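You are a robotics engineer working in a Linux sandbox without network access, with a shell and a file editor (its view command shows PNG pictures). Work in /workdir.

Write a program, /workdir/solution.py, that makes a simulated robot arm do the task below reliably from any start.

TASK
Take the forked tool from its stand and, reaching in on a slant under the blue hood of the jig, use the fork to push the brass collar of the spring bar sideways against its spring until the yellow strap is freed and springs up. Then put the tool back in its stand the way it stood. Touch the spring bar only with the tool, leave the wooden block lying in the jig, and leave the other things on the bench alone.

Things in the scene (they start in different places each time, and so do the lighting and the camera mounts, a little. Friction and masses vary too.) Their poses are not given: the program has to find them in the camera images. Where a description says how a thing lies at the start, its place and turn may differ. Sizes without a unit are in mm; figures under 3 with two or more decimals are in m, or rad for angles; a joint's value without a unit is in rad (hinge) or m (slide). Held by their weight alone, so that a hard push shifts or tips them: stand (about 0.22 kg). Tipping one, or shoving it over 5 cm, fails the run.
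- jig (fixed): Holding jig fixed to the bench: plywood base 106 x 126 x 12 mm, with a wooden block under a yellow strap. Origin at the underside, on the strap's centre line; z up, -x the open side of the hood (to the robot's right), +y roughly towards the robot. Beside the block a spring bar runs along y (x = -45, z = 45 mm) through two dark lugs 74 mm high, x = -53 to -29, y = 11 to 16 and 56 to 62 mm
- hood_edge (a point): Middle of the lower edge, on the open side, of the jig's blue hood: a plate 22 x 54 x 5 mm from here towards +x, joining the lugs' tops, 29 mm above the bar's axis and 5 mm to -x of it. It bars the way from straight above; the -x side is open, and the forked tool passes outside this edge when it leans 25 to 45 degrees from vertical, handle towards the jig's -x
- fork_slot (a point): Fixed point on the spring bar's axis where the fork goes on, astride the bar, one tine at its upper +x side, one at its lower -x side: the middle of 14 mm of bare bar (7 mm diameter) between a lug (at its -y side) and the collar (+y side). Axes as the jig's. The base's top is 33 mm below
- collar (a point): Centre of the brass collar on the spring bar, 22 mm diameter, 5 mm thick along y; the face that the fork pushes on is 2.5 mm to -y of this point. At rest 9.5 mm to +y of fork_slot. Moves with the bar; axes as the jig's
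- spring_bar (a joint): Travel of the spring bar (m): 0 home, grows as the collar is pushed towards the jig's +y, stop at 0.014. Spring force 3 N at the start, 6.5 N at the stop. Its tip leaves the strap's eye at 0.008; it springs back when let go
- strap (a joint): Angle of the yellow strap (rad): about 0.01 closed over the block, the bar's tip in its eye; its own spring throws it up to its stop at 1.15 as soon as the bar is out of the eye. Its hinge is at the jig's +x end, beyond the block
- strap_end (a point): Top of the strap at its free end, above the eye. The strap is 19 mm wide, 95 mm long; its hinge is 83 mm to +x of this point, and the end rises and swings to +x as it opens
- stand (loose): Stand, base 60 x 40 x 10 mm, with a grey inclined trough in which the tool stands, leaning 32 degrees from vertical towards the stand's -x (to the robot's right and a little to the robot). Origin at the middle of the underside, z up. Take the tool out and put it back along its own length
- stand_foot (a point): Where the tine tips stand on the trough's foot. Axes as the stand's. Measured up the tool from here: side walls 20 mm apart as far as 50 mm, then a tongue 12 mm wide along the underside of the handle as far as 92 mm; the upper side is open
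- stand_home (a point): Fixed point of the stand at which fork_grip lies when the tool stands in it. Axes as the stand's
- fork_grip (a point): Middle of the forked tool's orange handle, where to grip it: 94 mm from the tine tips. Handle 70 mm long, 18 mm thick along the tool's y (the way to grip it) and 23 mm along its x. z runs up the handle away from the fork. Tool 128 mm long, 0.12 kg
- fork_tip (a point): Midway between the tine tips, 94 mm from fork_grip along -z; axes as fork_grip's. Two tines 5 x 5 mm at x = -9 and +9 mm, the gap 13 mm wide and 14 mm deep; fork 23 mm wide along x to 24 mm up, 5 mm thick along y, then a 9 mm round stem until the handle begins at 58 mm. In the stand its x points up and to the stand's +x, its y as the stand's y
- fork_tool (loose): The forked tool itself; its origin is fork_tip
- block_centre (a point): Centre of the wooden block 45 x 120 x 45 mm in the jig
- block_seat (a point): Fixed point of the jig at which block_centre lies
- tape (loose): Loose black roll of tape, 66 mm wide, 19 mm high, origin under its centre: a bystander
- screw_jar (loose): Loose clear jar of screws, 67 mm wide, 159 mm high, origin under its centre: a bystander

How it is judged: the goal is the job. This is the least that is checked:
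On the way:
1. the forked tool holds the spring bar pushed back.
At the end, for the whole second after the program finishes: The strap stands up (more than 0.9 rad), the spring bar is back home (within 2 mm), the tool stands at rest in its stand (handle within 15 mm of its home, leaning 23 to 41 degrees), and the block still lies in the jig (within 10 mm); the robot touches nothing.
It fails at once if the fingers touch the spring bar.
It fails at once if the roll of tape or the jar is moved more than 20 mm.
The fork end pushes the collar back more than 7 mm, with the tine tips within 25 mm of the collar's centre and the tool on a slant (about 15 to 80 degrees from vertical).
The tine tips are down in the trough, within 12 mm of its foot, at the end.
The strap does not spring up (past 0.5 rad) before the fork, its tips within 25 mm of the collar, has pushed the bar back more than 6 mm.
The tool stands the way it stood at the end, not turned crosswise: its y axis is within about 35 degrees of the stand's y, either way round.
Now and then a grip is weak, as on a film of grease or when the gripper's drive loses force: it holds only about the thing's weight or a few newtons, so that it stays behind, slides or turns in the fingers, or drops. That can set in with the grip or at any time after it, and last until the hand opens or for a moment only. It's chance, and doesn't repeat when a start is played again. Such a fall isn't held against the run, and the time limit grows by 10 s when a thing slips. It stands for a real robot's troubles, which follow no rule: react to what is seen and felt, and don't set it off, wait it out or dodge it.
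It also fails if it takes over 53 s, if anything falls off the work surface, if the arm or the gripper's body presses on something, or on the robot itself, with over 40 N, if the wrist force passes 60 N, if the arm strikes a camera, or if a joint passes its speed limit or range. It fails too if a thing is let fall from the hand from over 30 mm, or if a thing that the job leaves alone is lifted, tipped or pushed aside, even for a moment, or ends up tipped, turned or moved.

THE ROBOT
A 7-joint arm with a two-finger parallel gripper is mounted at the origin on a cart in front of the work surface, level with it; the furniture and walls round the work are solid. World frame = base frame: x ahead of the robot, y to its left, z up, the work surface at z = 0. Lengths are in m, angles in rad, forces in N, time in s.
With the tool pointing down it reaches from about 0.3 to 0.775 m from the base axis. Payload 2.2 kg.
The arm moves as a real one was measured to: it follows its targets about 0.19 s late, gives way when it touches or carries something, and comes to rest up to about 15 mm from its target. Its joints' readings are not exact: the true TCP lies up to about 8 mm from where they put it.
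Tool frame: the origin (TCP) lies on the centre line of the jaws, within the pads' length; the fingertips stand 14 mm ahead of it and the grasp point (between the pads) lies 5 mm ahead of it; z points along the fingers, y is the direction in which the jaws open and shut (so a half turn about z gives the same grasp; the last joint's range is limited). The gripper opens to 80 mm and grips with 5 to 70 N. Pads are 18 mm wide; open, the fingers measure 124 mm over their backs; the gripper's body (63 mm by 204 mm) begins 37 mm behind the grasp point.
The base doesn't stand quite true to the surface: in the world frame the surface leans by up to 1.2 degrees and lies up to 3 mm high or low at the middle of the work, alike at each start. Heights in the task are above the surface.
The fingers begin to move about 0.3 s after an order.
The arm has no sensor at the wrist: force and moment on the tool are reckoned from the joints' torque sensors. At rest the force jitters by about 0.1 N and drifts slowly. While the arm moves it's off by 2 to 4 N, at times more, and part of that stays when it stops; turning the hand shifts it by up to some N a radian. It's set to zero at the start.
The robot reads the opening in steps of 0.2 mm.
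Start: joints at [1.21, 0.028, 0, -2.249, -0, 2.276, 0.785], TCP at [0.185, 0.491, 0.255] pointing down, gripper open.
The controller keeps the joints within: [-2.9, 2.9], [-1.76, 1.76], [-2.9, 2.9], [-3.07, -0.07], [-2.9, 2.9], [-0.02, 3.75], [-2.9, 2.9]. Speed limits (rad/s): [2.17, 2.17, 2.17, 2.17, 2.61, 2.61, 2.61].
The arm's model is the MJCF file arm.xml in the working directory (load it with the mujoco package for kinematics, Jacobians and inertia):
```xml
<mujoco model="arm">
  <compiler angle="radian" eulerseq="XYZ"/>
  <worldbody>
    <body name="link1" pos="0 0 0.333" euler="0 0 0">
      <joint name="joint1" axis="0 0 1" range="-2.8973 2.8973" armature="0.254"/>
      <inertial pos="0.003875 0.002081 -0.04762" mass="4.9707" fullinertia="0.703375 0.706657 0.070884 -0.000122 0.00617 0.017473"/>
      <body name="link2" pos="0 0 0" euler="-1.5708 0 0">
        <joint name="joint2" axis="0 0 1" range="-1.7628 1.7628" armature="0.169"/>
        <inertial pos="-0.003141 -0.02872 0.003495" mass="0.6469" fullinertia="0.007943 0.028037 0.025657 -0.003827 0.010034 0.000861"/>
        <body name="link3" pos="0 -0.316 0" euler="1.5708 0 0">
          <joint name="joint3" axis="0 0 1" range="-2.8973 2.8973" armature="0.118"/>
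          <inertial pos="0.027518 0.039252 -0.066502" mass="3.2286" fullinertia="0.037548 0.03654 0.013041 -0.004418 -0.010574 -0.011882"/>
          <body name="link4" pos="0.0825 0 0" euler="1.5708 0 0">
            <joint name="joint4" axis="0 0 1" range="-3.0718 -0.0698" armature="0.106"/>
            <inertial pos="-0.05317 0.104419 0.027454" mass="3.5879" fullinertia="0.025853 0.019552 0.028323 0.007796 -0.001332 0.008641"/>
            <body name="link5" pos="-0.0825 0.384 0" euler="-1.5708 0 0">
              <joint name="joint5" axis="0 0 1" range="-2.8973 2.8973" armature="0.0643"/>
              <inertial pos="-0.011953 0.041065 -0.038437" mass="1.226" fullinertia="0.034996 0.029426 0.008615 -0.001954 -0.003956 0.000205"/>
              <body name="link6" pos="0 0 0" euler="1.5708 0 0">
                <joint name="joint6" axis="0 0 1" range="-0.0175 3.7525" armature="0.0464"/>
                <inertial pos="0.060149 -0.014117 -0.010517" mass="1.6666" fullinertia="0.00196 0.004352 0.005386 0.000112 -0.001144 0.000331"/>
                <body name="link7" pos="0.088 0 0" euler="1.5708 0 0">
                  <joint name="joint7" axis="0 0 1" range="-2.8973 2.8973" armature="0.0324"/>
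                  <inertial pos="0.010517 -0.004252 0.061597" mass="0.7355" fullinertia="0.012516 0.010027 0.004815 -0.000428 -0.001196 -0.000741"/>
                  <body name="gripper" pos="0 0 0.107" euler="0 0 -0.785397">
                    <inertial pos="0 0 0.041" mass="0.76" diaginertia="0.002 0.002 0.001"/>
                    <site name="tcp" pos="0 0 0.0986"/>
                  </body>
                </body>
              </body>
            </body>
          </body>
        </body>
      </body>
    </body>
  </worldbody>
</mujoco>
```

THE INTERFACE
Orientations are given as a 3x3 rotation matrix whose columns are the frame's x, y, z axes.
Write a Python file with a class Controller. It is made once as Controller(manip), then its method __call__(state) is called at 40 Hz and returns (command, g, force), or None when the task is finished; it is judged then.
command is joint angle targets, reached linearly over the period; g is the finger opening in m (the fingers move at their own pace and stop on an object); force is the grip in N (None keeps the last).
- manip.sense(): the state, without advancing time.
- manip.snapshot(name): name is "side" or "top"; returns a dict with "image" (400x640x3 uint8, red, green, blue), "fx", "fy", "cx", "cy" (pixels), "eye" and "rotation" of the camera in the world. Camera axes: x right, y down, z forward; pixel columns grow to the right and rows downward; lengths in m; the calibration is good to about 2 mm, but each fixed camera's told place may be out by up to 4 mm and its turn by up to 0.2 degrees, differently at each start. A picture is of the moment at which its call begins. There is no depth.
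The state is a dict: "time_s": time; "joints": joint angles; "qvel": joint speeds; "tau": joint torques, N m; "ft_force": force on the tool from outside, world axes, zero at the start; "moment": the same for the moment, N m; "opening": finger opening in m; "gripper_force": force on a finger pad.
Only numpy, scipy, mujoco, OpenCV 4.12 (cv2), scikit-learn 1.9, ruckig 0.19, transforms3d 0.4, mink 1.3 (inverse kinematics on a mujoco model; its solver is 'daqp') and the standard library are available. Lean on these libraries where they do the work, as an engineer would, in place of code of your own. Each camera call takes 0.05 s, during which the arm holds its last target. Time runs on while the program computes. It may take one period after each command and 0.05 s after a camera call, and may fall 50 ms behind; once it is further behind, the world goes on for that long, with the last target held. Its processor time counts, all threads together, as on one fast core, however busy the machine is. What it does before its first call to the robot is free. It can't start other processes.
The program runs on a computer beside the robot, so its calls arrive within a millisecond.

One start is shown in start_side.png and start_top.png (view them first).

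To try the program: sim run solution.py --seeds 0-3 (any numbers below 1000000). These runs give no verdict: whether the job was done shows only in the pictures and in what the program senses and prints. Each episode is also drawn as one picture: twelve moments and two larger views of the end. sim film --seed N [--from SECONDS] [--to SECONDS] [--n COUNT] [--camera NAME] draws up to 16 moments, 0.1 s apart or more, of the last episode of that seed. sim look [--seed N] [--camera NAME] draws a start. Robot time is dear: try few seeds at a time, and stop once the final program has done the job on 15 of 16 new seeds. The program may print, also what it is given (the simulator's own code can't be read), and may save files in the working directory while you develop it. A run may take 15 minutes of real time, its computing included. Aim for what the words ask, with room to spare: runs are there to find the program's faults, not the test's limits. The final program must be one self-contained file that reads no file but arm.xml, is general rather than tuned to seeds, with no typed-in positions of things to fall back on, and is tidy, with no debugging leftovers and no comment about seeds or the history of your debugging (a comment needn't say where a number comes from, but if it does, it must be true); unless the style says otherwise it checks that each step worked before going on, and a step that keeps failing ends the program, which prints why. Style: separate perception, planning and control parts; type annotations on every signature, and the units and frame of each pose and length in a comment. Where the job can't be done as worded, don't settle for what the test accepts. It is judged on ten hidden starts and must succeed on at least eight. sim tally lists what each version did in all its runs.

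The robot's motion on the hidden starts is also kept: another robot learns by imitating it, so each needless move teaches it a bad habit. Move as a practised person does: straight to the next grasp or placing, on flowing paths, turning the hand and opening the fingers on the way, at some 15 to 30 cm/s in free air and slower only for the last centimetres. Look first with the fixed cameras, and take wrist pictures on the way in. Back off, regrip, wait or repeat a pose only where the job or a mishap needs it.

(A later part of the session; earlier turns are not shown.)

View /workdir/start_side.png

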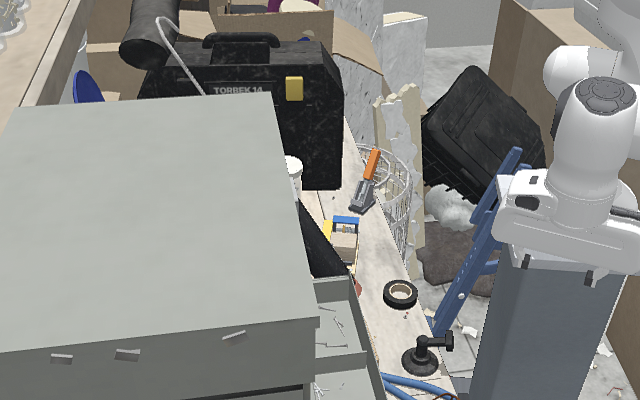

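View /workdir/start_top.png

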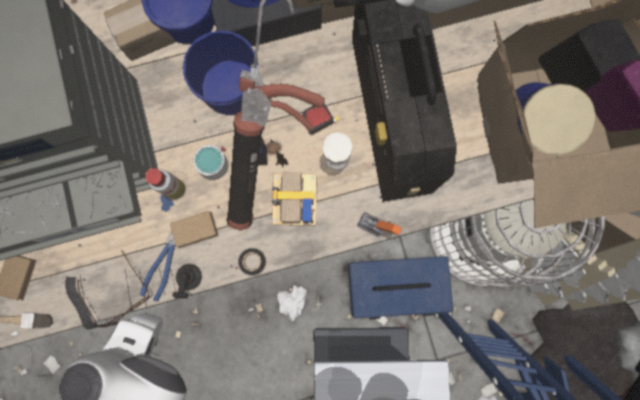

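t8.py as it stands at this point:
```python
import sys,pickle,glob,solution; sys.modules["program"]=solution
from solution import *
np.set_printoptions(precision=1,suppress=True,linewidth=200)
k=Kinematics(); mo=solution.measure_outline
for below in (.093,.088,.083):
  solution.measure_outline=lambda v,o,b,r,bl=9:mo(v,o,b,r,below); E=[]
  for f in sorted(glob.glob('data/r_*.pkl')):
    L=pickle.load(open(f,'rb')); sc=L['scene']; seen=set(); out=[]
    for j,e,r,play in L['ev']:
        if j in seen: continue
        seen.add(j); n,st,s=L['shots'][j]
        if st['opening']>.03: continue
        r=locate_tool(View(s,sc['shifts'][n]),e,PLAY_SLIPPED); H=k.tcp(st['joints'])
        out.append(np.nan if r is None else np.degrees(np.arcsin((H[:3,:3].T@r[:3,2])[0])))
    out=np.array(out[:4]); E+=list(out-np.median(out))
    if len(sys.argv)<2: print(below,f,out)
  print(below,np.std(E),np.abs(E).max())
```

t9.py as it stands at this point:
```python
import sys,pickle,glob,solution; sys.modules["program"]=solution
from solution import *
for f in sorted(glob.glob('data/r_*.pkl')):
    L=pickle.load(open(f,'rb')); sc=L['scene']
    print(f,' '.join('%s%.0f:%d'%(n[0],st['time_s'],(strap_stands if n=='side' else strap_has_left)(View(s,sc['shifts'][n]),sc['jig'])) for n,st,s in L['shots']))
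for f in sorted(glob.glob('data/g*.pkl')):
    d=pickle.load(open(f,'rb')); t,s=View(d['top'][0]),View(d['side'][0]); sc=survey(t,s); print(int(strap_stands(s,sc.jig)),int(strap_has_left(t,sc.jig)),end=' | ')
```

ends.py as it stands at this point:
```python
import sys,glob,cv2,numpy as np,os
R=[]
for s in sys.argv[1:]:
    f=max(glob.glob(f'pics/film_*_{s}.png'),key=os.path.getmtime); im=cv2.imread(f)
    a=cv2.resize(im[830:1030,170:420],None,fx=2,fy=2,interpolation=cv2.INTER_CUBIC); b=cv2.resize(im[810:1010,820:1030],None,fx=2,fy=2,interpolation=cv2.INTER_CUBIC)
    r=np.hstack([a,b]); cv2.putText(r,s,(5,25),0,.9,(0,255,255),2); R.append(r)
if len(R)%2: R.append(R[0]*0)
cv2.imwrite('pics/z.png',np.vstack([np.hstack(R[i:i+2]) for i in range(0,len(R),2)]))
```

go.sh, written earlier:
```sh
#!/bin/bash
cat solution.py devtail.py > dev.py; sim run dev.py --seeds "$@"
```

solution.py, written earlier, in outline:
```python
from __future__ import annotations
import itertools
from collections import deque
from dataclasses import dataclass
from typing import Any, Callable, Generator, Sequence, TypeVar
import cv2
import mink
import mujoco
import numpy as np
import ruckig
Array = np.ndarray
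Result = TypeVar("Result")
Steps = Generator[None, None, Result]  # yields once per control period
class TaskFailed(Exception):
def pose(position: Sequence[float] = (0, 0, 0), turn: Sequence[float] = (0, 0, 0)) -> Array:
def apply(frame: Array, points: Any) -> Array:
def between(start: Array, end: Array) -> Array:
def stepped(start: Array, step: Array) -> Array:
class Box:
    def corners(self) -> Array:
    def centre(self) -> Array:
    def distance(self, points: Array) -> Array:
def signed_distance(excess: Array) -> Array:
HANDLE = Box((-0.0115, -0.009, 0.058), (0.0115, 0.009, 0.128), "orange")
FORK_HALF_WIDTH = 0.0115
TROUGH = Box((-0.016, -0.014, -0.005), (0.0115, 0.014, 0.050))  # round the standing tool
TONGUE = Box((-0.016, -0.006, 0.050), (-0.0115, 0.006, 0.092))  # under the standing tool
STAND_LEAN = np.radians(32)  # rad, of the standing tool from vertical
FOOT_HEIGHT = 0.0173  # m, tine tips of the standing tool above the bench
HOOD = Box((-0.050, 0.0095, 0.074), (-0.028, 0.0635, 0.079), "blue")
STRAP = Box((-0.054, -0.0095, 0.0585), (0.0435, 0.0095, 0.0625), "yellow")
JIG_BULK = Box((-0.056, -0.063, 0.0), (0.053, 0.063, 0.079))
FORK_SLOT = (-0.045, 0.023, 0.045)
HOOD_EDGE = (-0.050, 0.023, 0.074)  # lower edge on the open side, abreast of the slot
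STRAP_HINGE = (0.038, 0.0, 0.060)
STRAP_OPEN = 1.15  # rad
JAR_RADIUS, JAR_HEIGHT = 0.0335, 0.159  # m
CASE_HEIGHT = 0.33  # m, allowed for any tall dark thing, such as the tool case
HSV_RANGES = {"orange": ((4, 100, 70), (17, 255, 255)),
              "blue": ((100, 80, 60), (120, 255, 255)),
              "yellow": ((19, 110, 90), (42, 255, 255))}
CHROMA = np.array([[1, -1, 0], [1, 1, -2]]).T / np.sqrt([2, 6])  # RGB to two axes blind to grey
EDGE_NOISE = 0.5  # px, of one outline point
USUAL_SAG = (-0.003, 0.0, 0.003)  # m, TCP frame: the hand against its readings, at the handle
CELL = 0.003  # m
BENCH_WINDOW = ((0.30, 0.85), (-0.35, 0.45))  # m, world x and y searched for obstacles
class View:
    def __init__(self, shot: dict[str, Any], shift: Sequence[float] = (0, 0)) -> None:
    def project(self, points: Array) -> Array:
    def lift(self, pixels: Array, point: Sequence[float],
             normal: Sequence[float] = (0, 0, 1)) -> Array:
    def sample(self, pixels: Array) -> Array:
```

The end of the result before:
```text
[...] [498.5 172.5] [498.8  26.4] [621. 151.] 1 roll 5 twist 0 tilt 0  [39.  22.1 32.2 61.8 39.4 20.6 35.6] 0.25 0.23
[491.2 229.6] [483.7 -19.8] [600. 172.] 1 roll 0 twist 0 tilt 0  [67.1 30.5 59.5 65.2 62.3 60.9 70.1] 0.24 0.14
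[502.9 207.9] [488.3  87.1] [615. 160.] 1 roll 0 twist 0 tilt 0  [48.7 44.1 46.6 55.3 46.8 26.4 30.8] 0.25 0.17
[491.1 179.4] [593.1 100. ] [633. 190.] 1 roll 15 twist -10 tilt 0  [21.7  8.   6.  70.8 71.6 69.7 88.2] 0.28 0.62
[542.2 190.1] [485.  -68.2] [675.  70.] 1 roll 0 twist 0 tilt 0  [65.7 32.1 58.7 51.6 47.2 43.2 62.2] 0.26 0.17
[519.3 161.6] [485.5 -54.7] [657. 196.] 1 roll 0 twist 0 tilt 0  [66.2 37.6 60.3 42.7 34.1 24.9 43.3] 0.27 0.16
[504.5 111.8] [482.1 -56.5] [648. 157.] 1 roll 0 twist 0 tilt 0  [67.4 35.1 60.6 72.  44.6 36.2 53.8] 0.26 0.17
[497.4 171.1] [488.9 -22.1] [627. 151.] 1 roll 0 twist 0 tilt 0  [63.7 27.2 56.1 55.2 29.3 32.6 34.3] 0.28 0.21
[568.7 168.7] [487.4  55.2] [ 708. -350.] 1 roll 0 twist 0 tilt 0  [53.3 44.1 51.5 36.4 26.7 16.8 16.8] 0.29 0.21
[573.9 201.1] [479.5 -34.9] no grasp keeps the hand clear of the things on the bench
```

```bash
cd /workdir && cat > t8.py <<'E'
from solution import *
import pickle,glob
np.set_printoptions(precision=0,suppress=True,linewidth=200)
k=Kinematics(); q0=np.array([1.21,.028,0,-2.249,0,2.276,.785]); B=[]
for f in sorted(glob.glob('data/g*.pkl')):
    d=pickle.load(open(f,'rb')); sc=survey(View(d['top'][0]),View(d['side'][0])); row=[]
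    for p in (0,15,30,45):
        best=-1
        for flip in (0,np.pi):
            G=pose((0,0,.104),(0,np.radians(p),0))@pose(turn=(0,0,flip))@pose((0,0,GRASP_POINT),(np.pi,0,0))
            s=slot_frame(sc.jig,0); g=sc.home@G
            R=[g@ABOVE_HANDLE,g,sc.home@OUT_OF_STAND@G]+[s@o@G for o in (BEFORE_JIG,UNDER_HOOD,ASTRIDE,PUSHED)]
            best=max(best,clearance(sc,R))
        row.append(best*1e3)
    B.append(row); print(sc.jig[:2,3]*1e3,sc.home[:2,3]*1e3,sc.jar*1e3,np.array(row))
B=np.array(B); print((B>0).sum(0),(B>10).sum(0),(B.max(1)>0).sum(),(B.max(1)>10).sum(),len(B))
E
python t8.py
```

```text
[565. 203.] [529. 100.] [657.  82.] [-30. -30. -30. -30.]
[486. 210.] [489. -61.] [648. 157.] [  0.   1.  -1. -20.]
[477. 150.] [493. -60.] [609. 184.] [ 11.   3.  -4. -24.]
[530. 220.] [489. 118.] [648. 115.] [-9. -9. -8. -7.]
[571. 208.] [474. 101.] [648.  94.] [-26. -13.  -5.   0.]
[481. 221.] [488.  94.] [597. 166.] [-22. -22. -22. -22.]
[509. 117.] [492. -56.] [642. 130.] [ -0.  -6. -12. -29.]
[597. 188.] [480.  71.] [570.  79.] [-28. -25. -20. -19.]
[481. 207.] [481. -27.] [645. 136.] [ 15.  15.  12. -10.]
[569.  87.] [486. -25.] [606. 226.] [-44. -44. -45. -43.]
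[546. 215.] [537. 105.] [651. 115.] [-33. -33. -31. -32.]
[484. 216.] [583. 115.] [651. 196.] [-76. -58. -38. -27.]
[522. 163.] [511.  31.] [636. 103.] [-26. -33. -39. -42.]
[493. 200.] [487.  89.] [624. 175.] [-19. -18. -18. -18.]
[527. 226.] [544. 107.] [651. 109.] [-42. -42. -41. -32.]
[575. 199.] [454. 115.] [666. 112.] [-8. -8. -5.  6.]
[486. 185.] [490. -65.] [621. 151.] [  5.   1.  -6. -25.]
[482. 225.] [488.  88.] [651. 139.] [-13. -13. -13. -12.]
[516. 210.] [486. -49.] [639. 157.] [  8.   1.  -5. -23.]
[487. 210.] [493.  34.] [633. 133.] [ 16.   8.  -0. -23.]
[482. 166.] [497.  50.] [594. 139.] [-28. -29. -29. -29.]
[602. 114.] [486.  48.] [486. 199.] [-44. -42. -41. -40.]
[504. 128.] [480. -19.] [624. 100.] [ 3.  3.  4. -4.]
[497. 196.] [493.  20.] [624. 175.] [ -2.  -9. -16. -36.]
[542. 211.] [470. 114.] [579.  67.] [-12.  -4.   4.  -0.]
[477. 136.] [479. -45.] [633. 130.] [  5.  -2.  -7. -24.]
[492. 189.] [596.  99.] [633. 181.] [-68. -67. -54. -45.]
[511.  98.] [488. -47.] [606. 205.] [-15. -16. -15. -17.]
[494. 191.] [581. 121.] [639. 187.] [-69. -52. -31. -21.]
[547.  96.] [480. -41.] [639. 205.] [-29. -30. -30. -30.]
[524. 166.] [493.  52.] [654. 154.] [-39. -39. -38. -39.]
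[499. 172.] [499.  26.] [621. 151.] [-38. -42. -39. -42.]
[491. 230.] [484. -20.] [600. 172.] [13. 13.  7. -8.]
[503. 208.] [488.  87.] [615. 160.] [-18. -19. -20. -18.]
[491. 179.] [593. 100.] [633. 190.] [-58. -57. -54. -46.]
[542. 190.] [485. -68.] [675.  70.] [ -7.  -9.  -9. -16.]
[519. 162.] [485. -55.] [657. 196.] [-20. -18. -17. -18.]
[504. 112.] [482. -56.] [648. 157.] [ -1.  -2.  -1. -12.]
[497. 171.] [489. -22.] [627. 151.] [ -6.  -4.  -3. -11.]
[569. 169.] [487.  55.] [ 708. -350.] [-20. -20. -19. -19.]
[574. 201.] [479. -35.] [480.  82.] [-23. -12. -15. -23.]
[9 8 4 2] [4 2 1 0] 12 4 41
```

```bash
cd /workdir && cat > t9.py <<'E'
from solution import *
import pickle,glob
np.set_printoptions(precision=0,suppress=True,linewidth=200)
fs=sorted(glob.glob('data/g*.pkl'))
for i,f in enumerate(fs):
    top=View(pickle.load(open(f,'rb'))['top'][0])
    grid = bench_grid(JAR_HEIGHT)
    colours = top.sample(top.project(grid)).astype(np.float32)
    white = colours.min(-1) - np.ptp(colours, axis=-1)
    radius = np.hypot(*np.mgrid[-15:16, -15:16]) * CELL
    disc, ring = radius < JAR_RADIUS - CELL, abs(radius - JAR_RADIUS - 2 * CELL) < CELL
    inside, squares, outside = (cv2.filter2D(values, -1, shape / shape.sum()) for values, shape in ((white, disc), (white ** 2, disc), (white, ring)))
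    score = inside - outside - 2 * np.sqrt(np.maximum(squares - inside ** 2, 0)); o=[]
    for _ in range(3):
        p=grid[np.unravel_index(score.argmax(), score.shape)][:2]; o.append(np.r_[p*1e3,score.max()]); score[np.linalg.norm(grid[...,:2]-p,axis=-1)<.06]=-99
    print(i,*o)
    if i==39: cv2.imwrite('pics/z.png',cv2.resize(top.rgb[...,::-1],None,fx=2,fy=2))
E
python t9.py
```

View /workdir/pics/z.png

```text
0 [663.  79.  67.] [537.  40.  34.] [738. 283.  34.]
1 [645. 160.  53.] [495. -98.  32.] [ 708. -350.   30.]
2 [609. 184.  89.] [ 498. -104.   36.] [732. 283.  34.]
3 [648. 112.  80.] [ 717. -350.   41.] [504.  55.  32.]
4 [648.  91. 103.] [ 705. -350.   36.] [738. 286.  32.]
5 [597. 163.  89.] [504.  37.  41.] [ 699. -350.   37.]
6 [642. 127.  91.] [ 711. -350.   28.] [ 498. -113.   27.]
7 [570.  76.  88.] [498.  31.  34.] [738. 286.  30.]
8 [645. 136. 123.] [486. -62.  38.] [738. 283.  32.]
9 [609. 223. 117.] [489. -65.  38.] [ 717. -350.   37.]
10 [651. 112.  70.] [ 708. -350.   35.] [735. 286.  33.]
11 [651. 193. 100.] [ 708. -350.   40.] [738. 289.  31.]
12 [630. 100.  70.] [ 708. -350.   30.] [480. -62.  22.]
13 [627. 175.  71.] [507.  34.  37.] [738. 289.  28.]
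14 [648. 109.  90.] [ 714. -350.   43.] [738. 292.  37.]
15 [669. 109. 112.] [ 711. -350.   37.] [741. 292.  24.]
16 [621. 154.  61.] [ 495. -107.   26.] [732. 286.  20.]
17 [648. 139. 120.] [498.  31.  41.] [735. 283.  29.]
18 [642. 154.  68.] [ 720. -350.   37.] [495. -95.  32.]
19 [633. 133.  73.] [ 720. -350.   40.] [486. -20.  33.]
20 [591. 136.  56.] [732. 280.  38.] [426.  13.  23.]
21 [492. 199.  79.] [ 711. -350.   37.] [489. -29.  26.]
22 [624.  97. 103.] [735. 286.  35.] [486. -56.  34.]
23 [627. 172.  57.] [738. 283.  26.] [489. -53.  21.]
24 [576.  70.  88.] [ 711. -350.   41.] [735. 448.  32.]
25 [633. 130.  87.] [489. -89.  22.] [ 711. -350.   21.]
26 [639. 178.  83.] [738. 286.  28.] [603.  49.  27.]
27 [603. 205.  77.] [ 708. -350.   37.] [732. 292.  33.]
28 [639. 184.  96.] [ 717. -350.   44.] [735. 448.  29.]
29 [636. 202.  85.] [ 708. -350.   37.] [732. 289.  35.]
30 [660. 154.  85.] [747. 448.  28.] [747. 286.  25.]
31 [618. 148.  57.] [735. 283.  25.] [483. -74.  23.]
32 [600. 169.  89.] [489. -59.  41.] [ 708. -350.   38.]
33 [618. 160.  76.] [507.  43.  45.] [ 714. -350.   40.]
34 [636. 187.  79.] [735. 289.  25.] [591.  49.  22.]
35 [675.  67.  89.] [ 492. -104.   27.] [732. 283.  21.]
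36 [657. 196.  94.] [498. -89.  38.] [738. 286.  32.]
37 [645. 157.  89.] [486. -95.  33.] [738. 286.  26.]
38 [630. 151.  94.] [489. -68.  37.] [ 714. -350.   36.]
39 [735. 286.  36.] [ 708. -350.   33.] [417.  25.  30.]
40 [480.  79.  67.] [486. -74.  35.] [732. 286.  30.]
```

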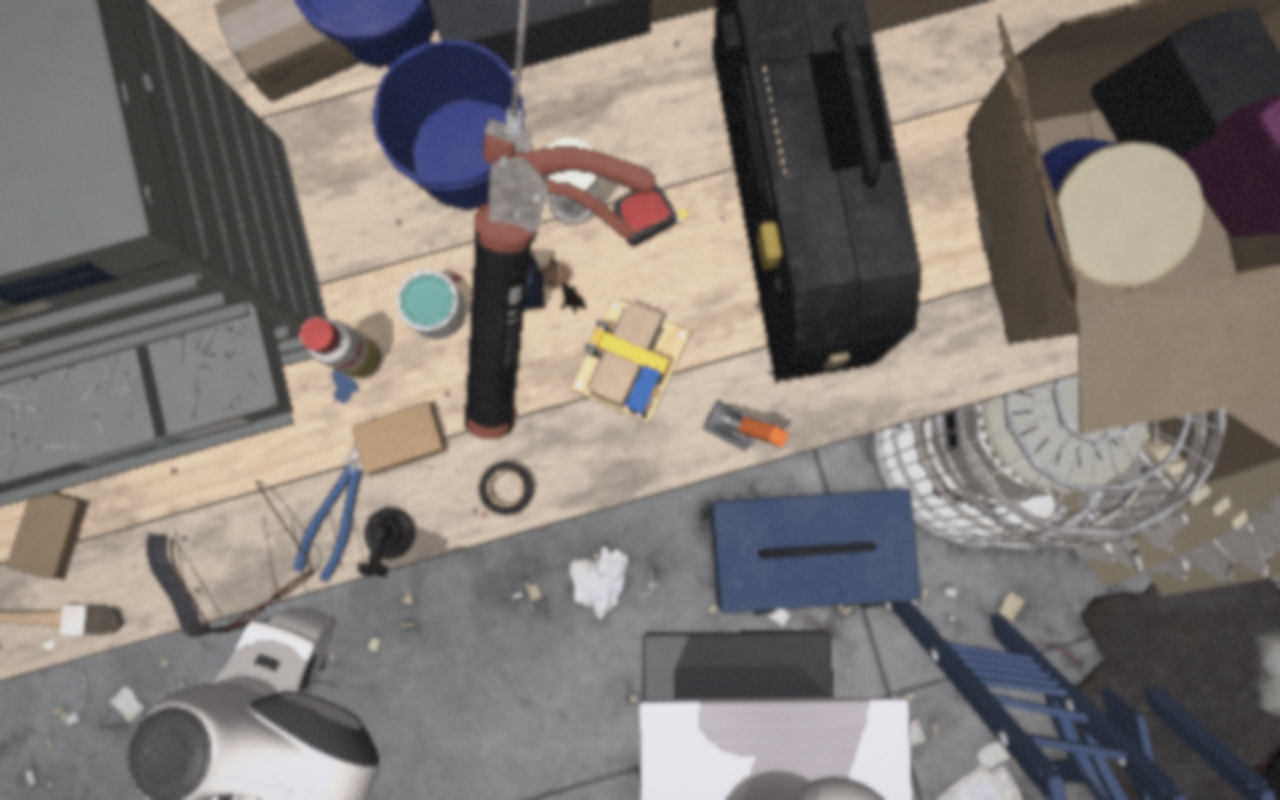

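```bash
cd /workdir && sim run solution.py --seeds 206-211 | grep -v drawn; python ends.py 206 207 208 209 210 211
```

View /workdir/pics/z.png

```text
seed 206: ran (16.8 s, 0.23 s of it while the program computed)
  peaks (forces smoothed over 0.04 s; joint_speed as a share of its limit): {'wrist_N': 5.76, 'joint_speed': 0.58}
seed 207: ran (16.37 s, 0.19 s of it while the program computed)
  peaks (forces smoothed over 0.04 s; joint_speed as a share of its limit): {'wrist_N': 5.77, 'joint_speed': 0.36}
seed 208: ran (21.88 s, 0.21 s of it while the program computed)
  peaks (forces smoothed over 0.04 s; joint_speed as a share of its limit): {'wrist_N': 5.34, 'joint_speed': 0.38}
  printed:
    Mishap: the grip went weak.
seed 209: ran (17.67 s, 0.12 s of it while the program computed)
  peaks (forces smoothed over 0.04 s; joint_speed as a share of its limit): {'wrist_N': 5.95, 'joint_speed': 0.38}
seed 210: ran (17.12 s, 0.17 s of it while the program computed)
  peaks (forces smoothed over 0.04 s; joint_speed as a share of its limit): {'wrist_N': 5.66, 'joint_speed': 0.58}
seed 211: ran (17.42 s, 0.24 s of it while the program computed)
  peaks (forces smoothed over 0.04 s; joint_speed as a share of its limit): {'wrist_N': 5.96, 'joint_speed': 0.39}
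6 run
```

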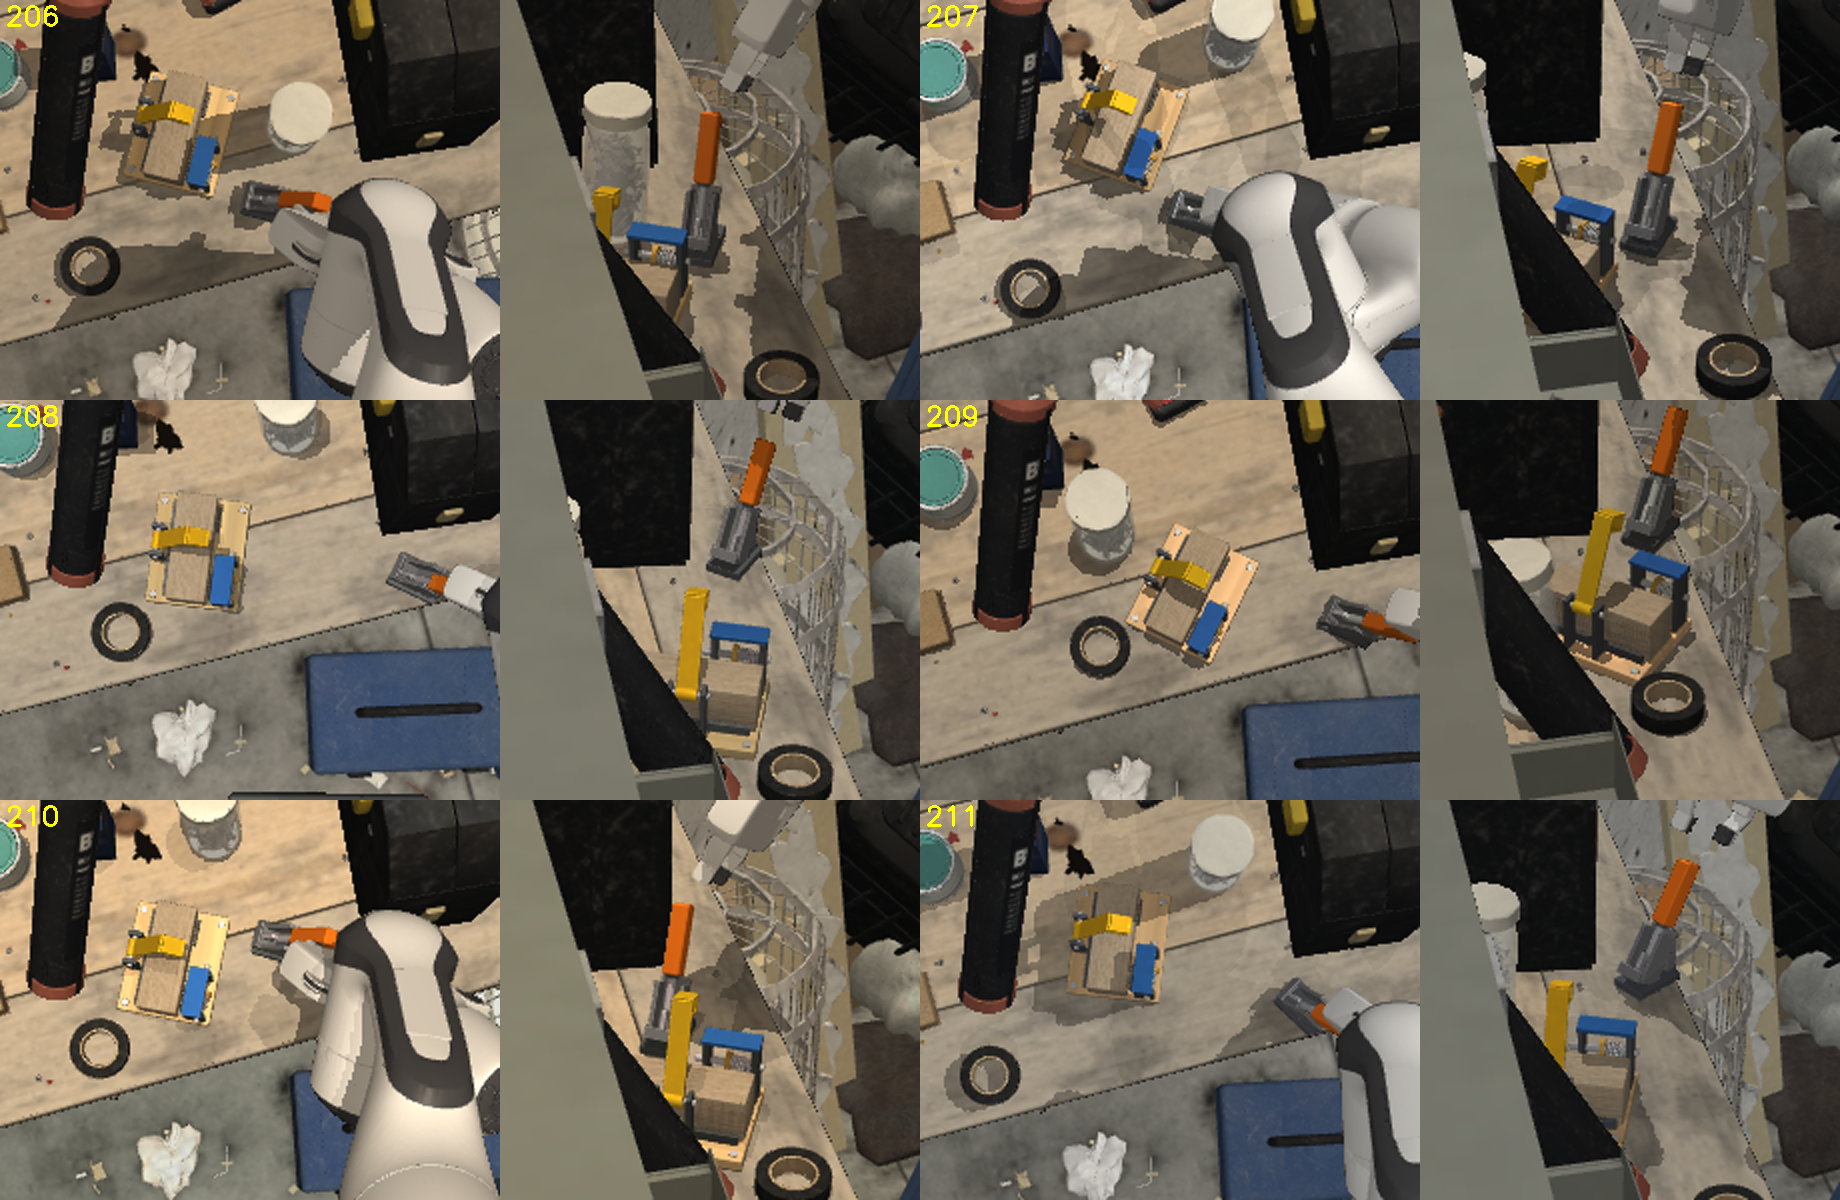

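```bash
cd /workdir && sim run solution.py --seeds 212-215 | grep -v drawn; python ends.py 212 213 214 215; sim tally | tail -9
```

View /workdir/pics/z.png

```text
seed 212: ran (16.79 s, 0.17 s of it while the program computed)
  peaks (forces smoothed over 0.04 s; joint_speed as a share of its limit): {'wrist_N': 5.37, 'joint_speed': 0.57}
seed 213: ran (17.95 s, 0.12 s of it while the program computed)
  peaks (forces smoothed over 0.04 s; joint_speed as a share of its limit): {'wrist_N': 6.08, 'joint_speed': 0.38}
seed 214: ran (16.8 s, 0.12 s of it while the program computed)
  peaks (forces smoothed over 0.04 s; joint_speed as a share of its limit): {'wrist_N': 5.88, 'joint_speed': 0.5}
seed 215: ran (32.07 s, 0.14 s of it while the program computed)
  peaks (forces smoothed over 0.04 s; joint_speed as a share of its limit): {'wrist_N': 12.48, 'joint_speed': 0.36}
  printed:
    Mishap: the fork did not go over the bar.
    Mishap: the grip went weak.
    Stopped: the tool did not go down into its stand.
4 run
version 12, dev.py: 2 runs, on seeds 12,15; peak wrist force 6 N, highest fall 0 mm, largest shift of a thing to be left alone 2 mm
version 13, dev.py: 4 runs, on seeds 21,26,28,34; peak wrist force 7 N, highest fall 0 mm, largest shift of a thing to be left alone 2 mm
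version 14, solution.py: 6 runs, on seeds 100-105; peak wrist force 7 N, highest fall 0 mm, largest shift of a thing to be left alone 2 mm
version 15, dev.py: 1 runs, on seeds 100; peak wrist force 6 N, highest fall 0 mm, largest shift of a thing to be left alone 2 mm
version 16, dev.py: 1 runs, on seeds 101; peak wrist force 11 N, highest fall 0 mm, largest shift of a thing to be left alone 2 mm
version 17, dev.py: 1 runs, on seeds 102; peak wrist force 6 N, highest fall 0 mm, largest shift of a thing to be left alone 1 mm
version 18, dev.py: 1 runs, on seeds 102; peak wrist force 6 N, highest fall 0 mm, largest shift of a thing to be left alone 1 mm
version 19, dev.py: 1 runs, on seeds 102; peak wrist force 8 N, highest fall 0 mm, largest shift of a thing to be left alone 1 mm
version 20, solution.py as it stands: 16 runs, on seeds 200-215; peak wrist force 12 N, highest fall 2 mm, largest shift of a thing to be left alone 2 mm
```

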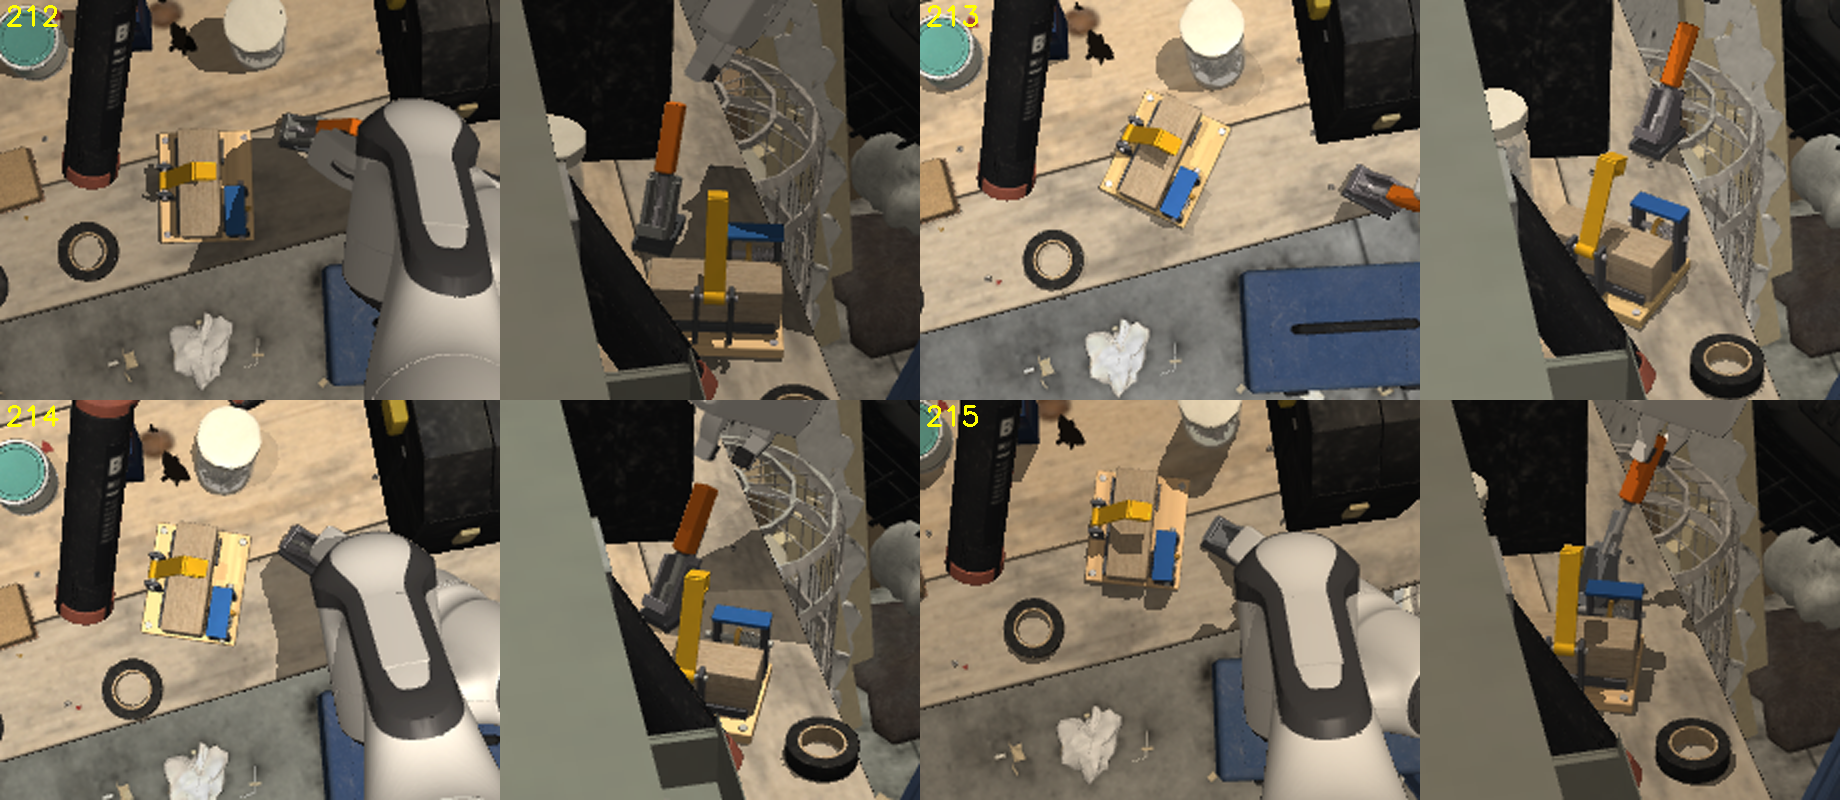

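```bash
cd /workdir && sim film --seed 215 --from 5 --to 20 --n 16 --camera side; sim film --seed 215 --from 20 --to 31 --n 16 --camera side; ls -t pics | head -3
```

```text
picture: /workdir/pics/part_3_215.png
picture: /workdir/pics/part_4_215.png
part_4_215.png
part_3_215.png
z.png
```

View /workdir/pics/part_3_215.png

View /workdir/pics/part_4_215.png

```bash
cd /workdir && ./go.sh 215; cat pl.py sh.py
```

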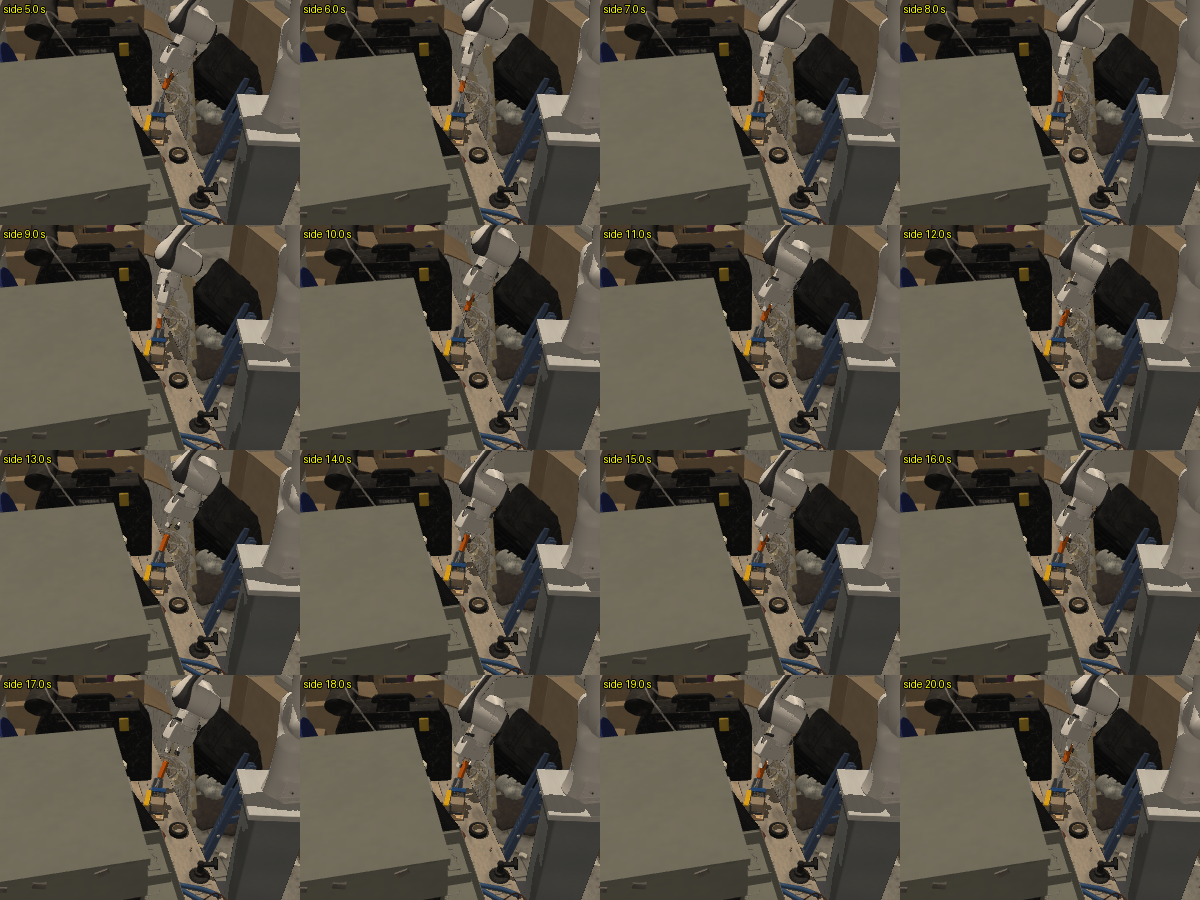

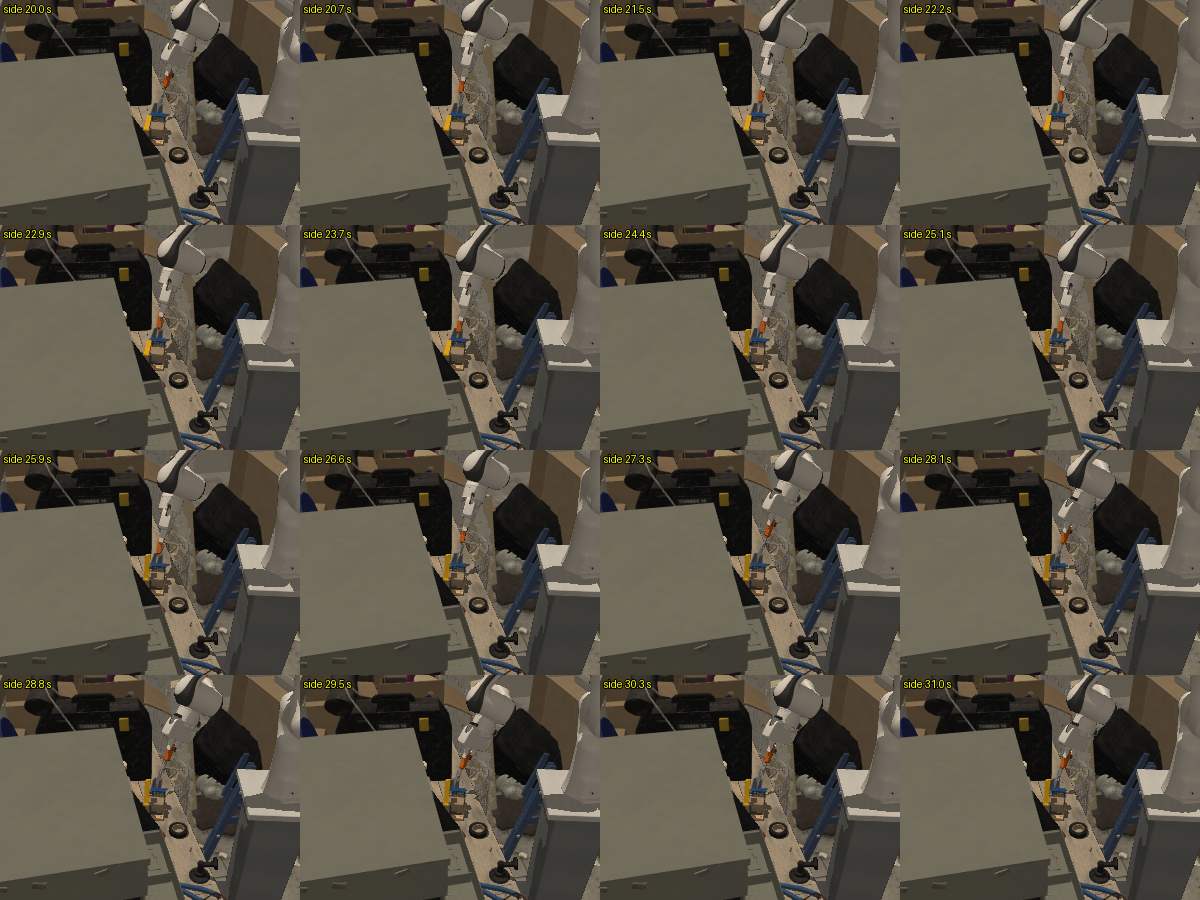

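```text
seed 215: ran (16.91 s, 0.11 s of it while the program computed)
  peaks (forces smoothed over 0.04 s; joint_speed as a share of its limit): {'wrist_N': 5.79, 'joint_speed': 0.36}
  printed:
    0.00 538_164 home [507.5  36.1  17.2]
    0.00 roll 5 twist 0 tilt 5
    2.96 hand [-2.  -0.   5.3]
    5.93 wide 3 [-0.  -5.8 -1.1 -1.4 -0.  -0. ]
    5.93 look 3 [-0.  -4.9 -1.1 -0.7 -0.  -0. ]
    7.43 contact [ 0.6 -4.7 -2.1]
    7.58 hood x err -1.3 stall 4.9
    7.58 look 4 [-0.  -0.1  0.4 -0.6 -0.  -0. ]
    10.78 look 6 [-0.  -0.4 -0.1 -0.2 -0.  -0. ]
    12.66 look 7 [ 0.   1.5 -0.1  0.6 -0.  -0. ]
    15.46 end held [ 0.  -2.3 -6.5 -0.9 -0.   0. ]
    strap True True
seed 215 drawn, picture: /workdir/pics/film_96_215.png
1 run
import sys,pickle
import solution; sys.modules["program"]=solution
from solution import *
np.set_printoptions(precision=1,suppress=True,linewidth=200)
L=pickle.load(open('data/r_%s.pkl'%sys.argv[1],'rb')); k=Kinematics(); sc=L['scene']; slot=L['slot']
t0,t1,n=float(sys.argv[2]),float(sys.argv[3]),int(sys.argv[4]); F=slot if sys.argv[5]=='j' else sc['home']
for l in [l for l in L['log'] if t0<=l['time_s']<=t1][::n]:
    a,b=[np.linalg.inv(F)@k.tcp(l[x])@np.linalg.inv(l['held']) for x in ('ref','joints')]
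    print('%.2f'%l['time_s'],b[:3,3]*1e3,(b-a)[:3,3]*1e3,F[:3,:3].T@l['ft_force'],round(l['opening']*1e3,1),round(l['gripper_force'],1))
import sys,pickle
import solution; sys.modules["program"]=solution
from solution import *
L=pickle.load(open('data/r_%s.pkl'%sys.argv[1],'rb')); k=Kinematics(); sc=L['scene']; I=[]
FORK=Box((-.0115,-.0025,0),(.0115,.0025,.024))
for i in (map(int,sys.argv[2:]) if sys.argv[2:] else range(2,len(L['shots']))):
    n,st,s=L['shots'][i]; v=View(s,sc['shifts'][n]); H=k.tcp(st['joints']); it=[]
    for j,e,r,_ in L['ev']:
        if j==i and r is not None: it+=[(r,HANDLE),(r,FORK)]
    w=50;K=5; u0,v0=(v.project(apply(H,(0,0,.07)))-w).astype(int)
    im=cv2.resize(v.rgb[v0:v0+2*w,u0:u0+2*w,::-1],None,fx=K,fy=K,interpolation=cv2.INTER_CUBIC)
    for T,b in it:
        uv=(v.project(apply(T,b.corners()))-[u0,v0]+.5)*K-.5
        cv2.polylines(im,[cv2.convexHull(uv.astype(np.int32))],True,(0,255,0),1)
    cv2.putText(im,'%d %.1f'%(i,st['time_s']),(5,20),0,.6,(0,0,255),2); I.append(im)
while len(I)%4: I.append(I[0]*0)
cv2.imwrite('pics/z.png',np.vstack([np.hstack(I[i:i+4]) for i in range(0,len(I),4)]))
```

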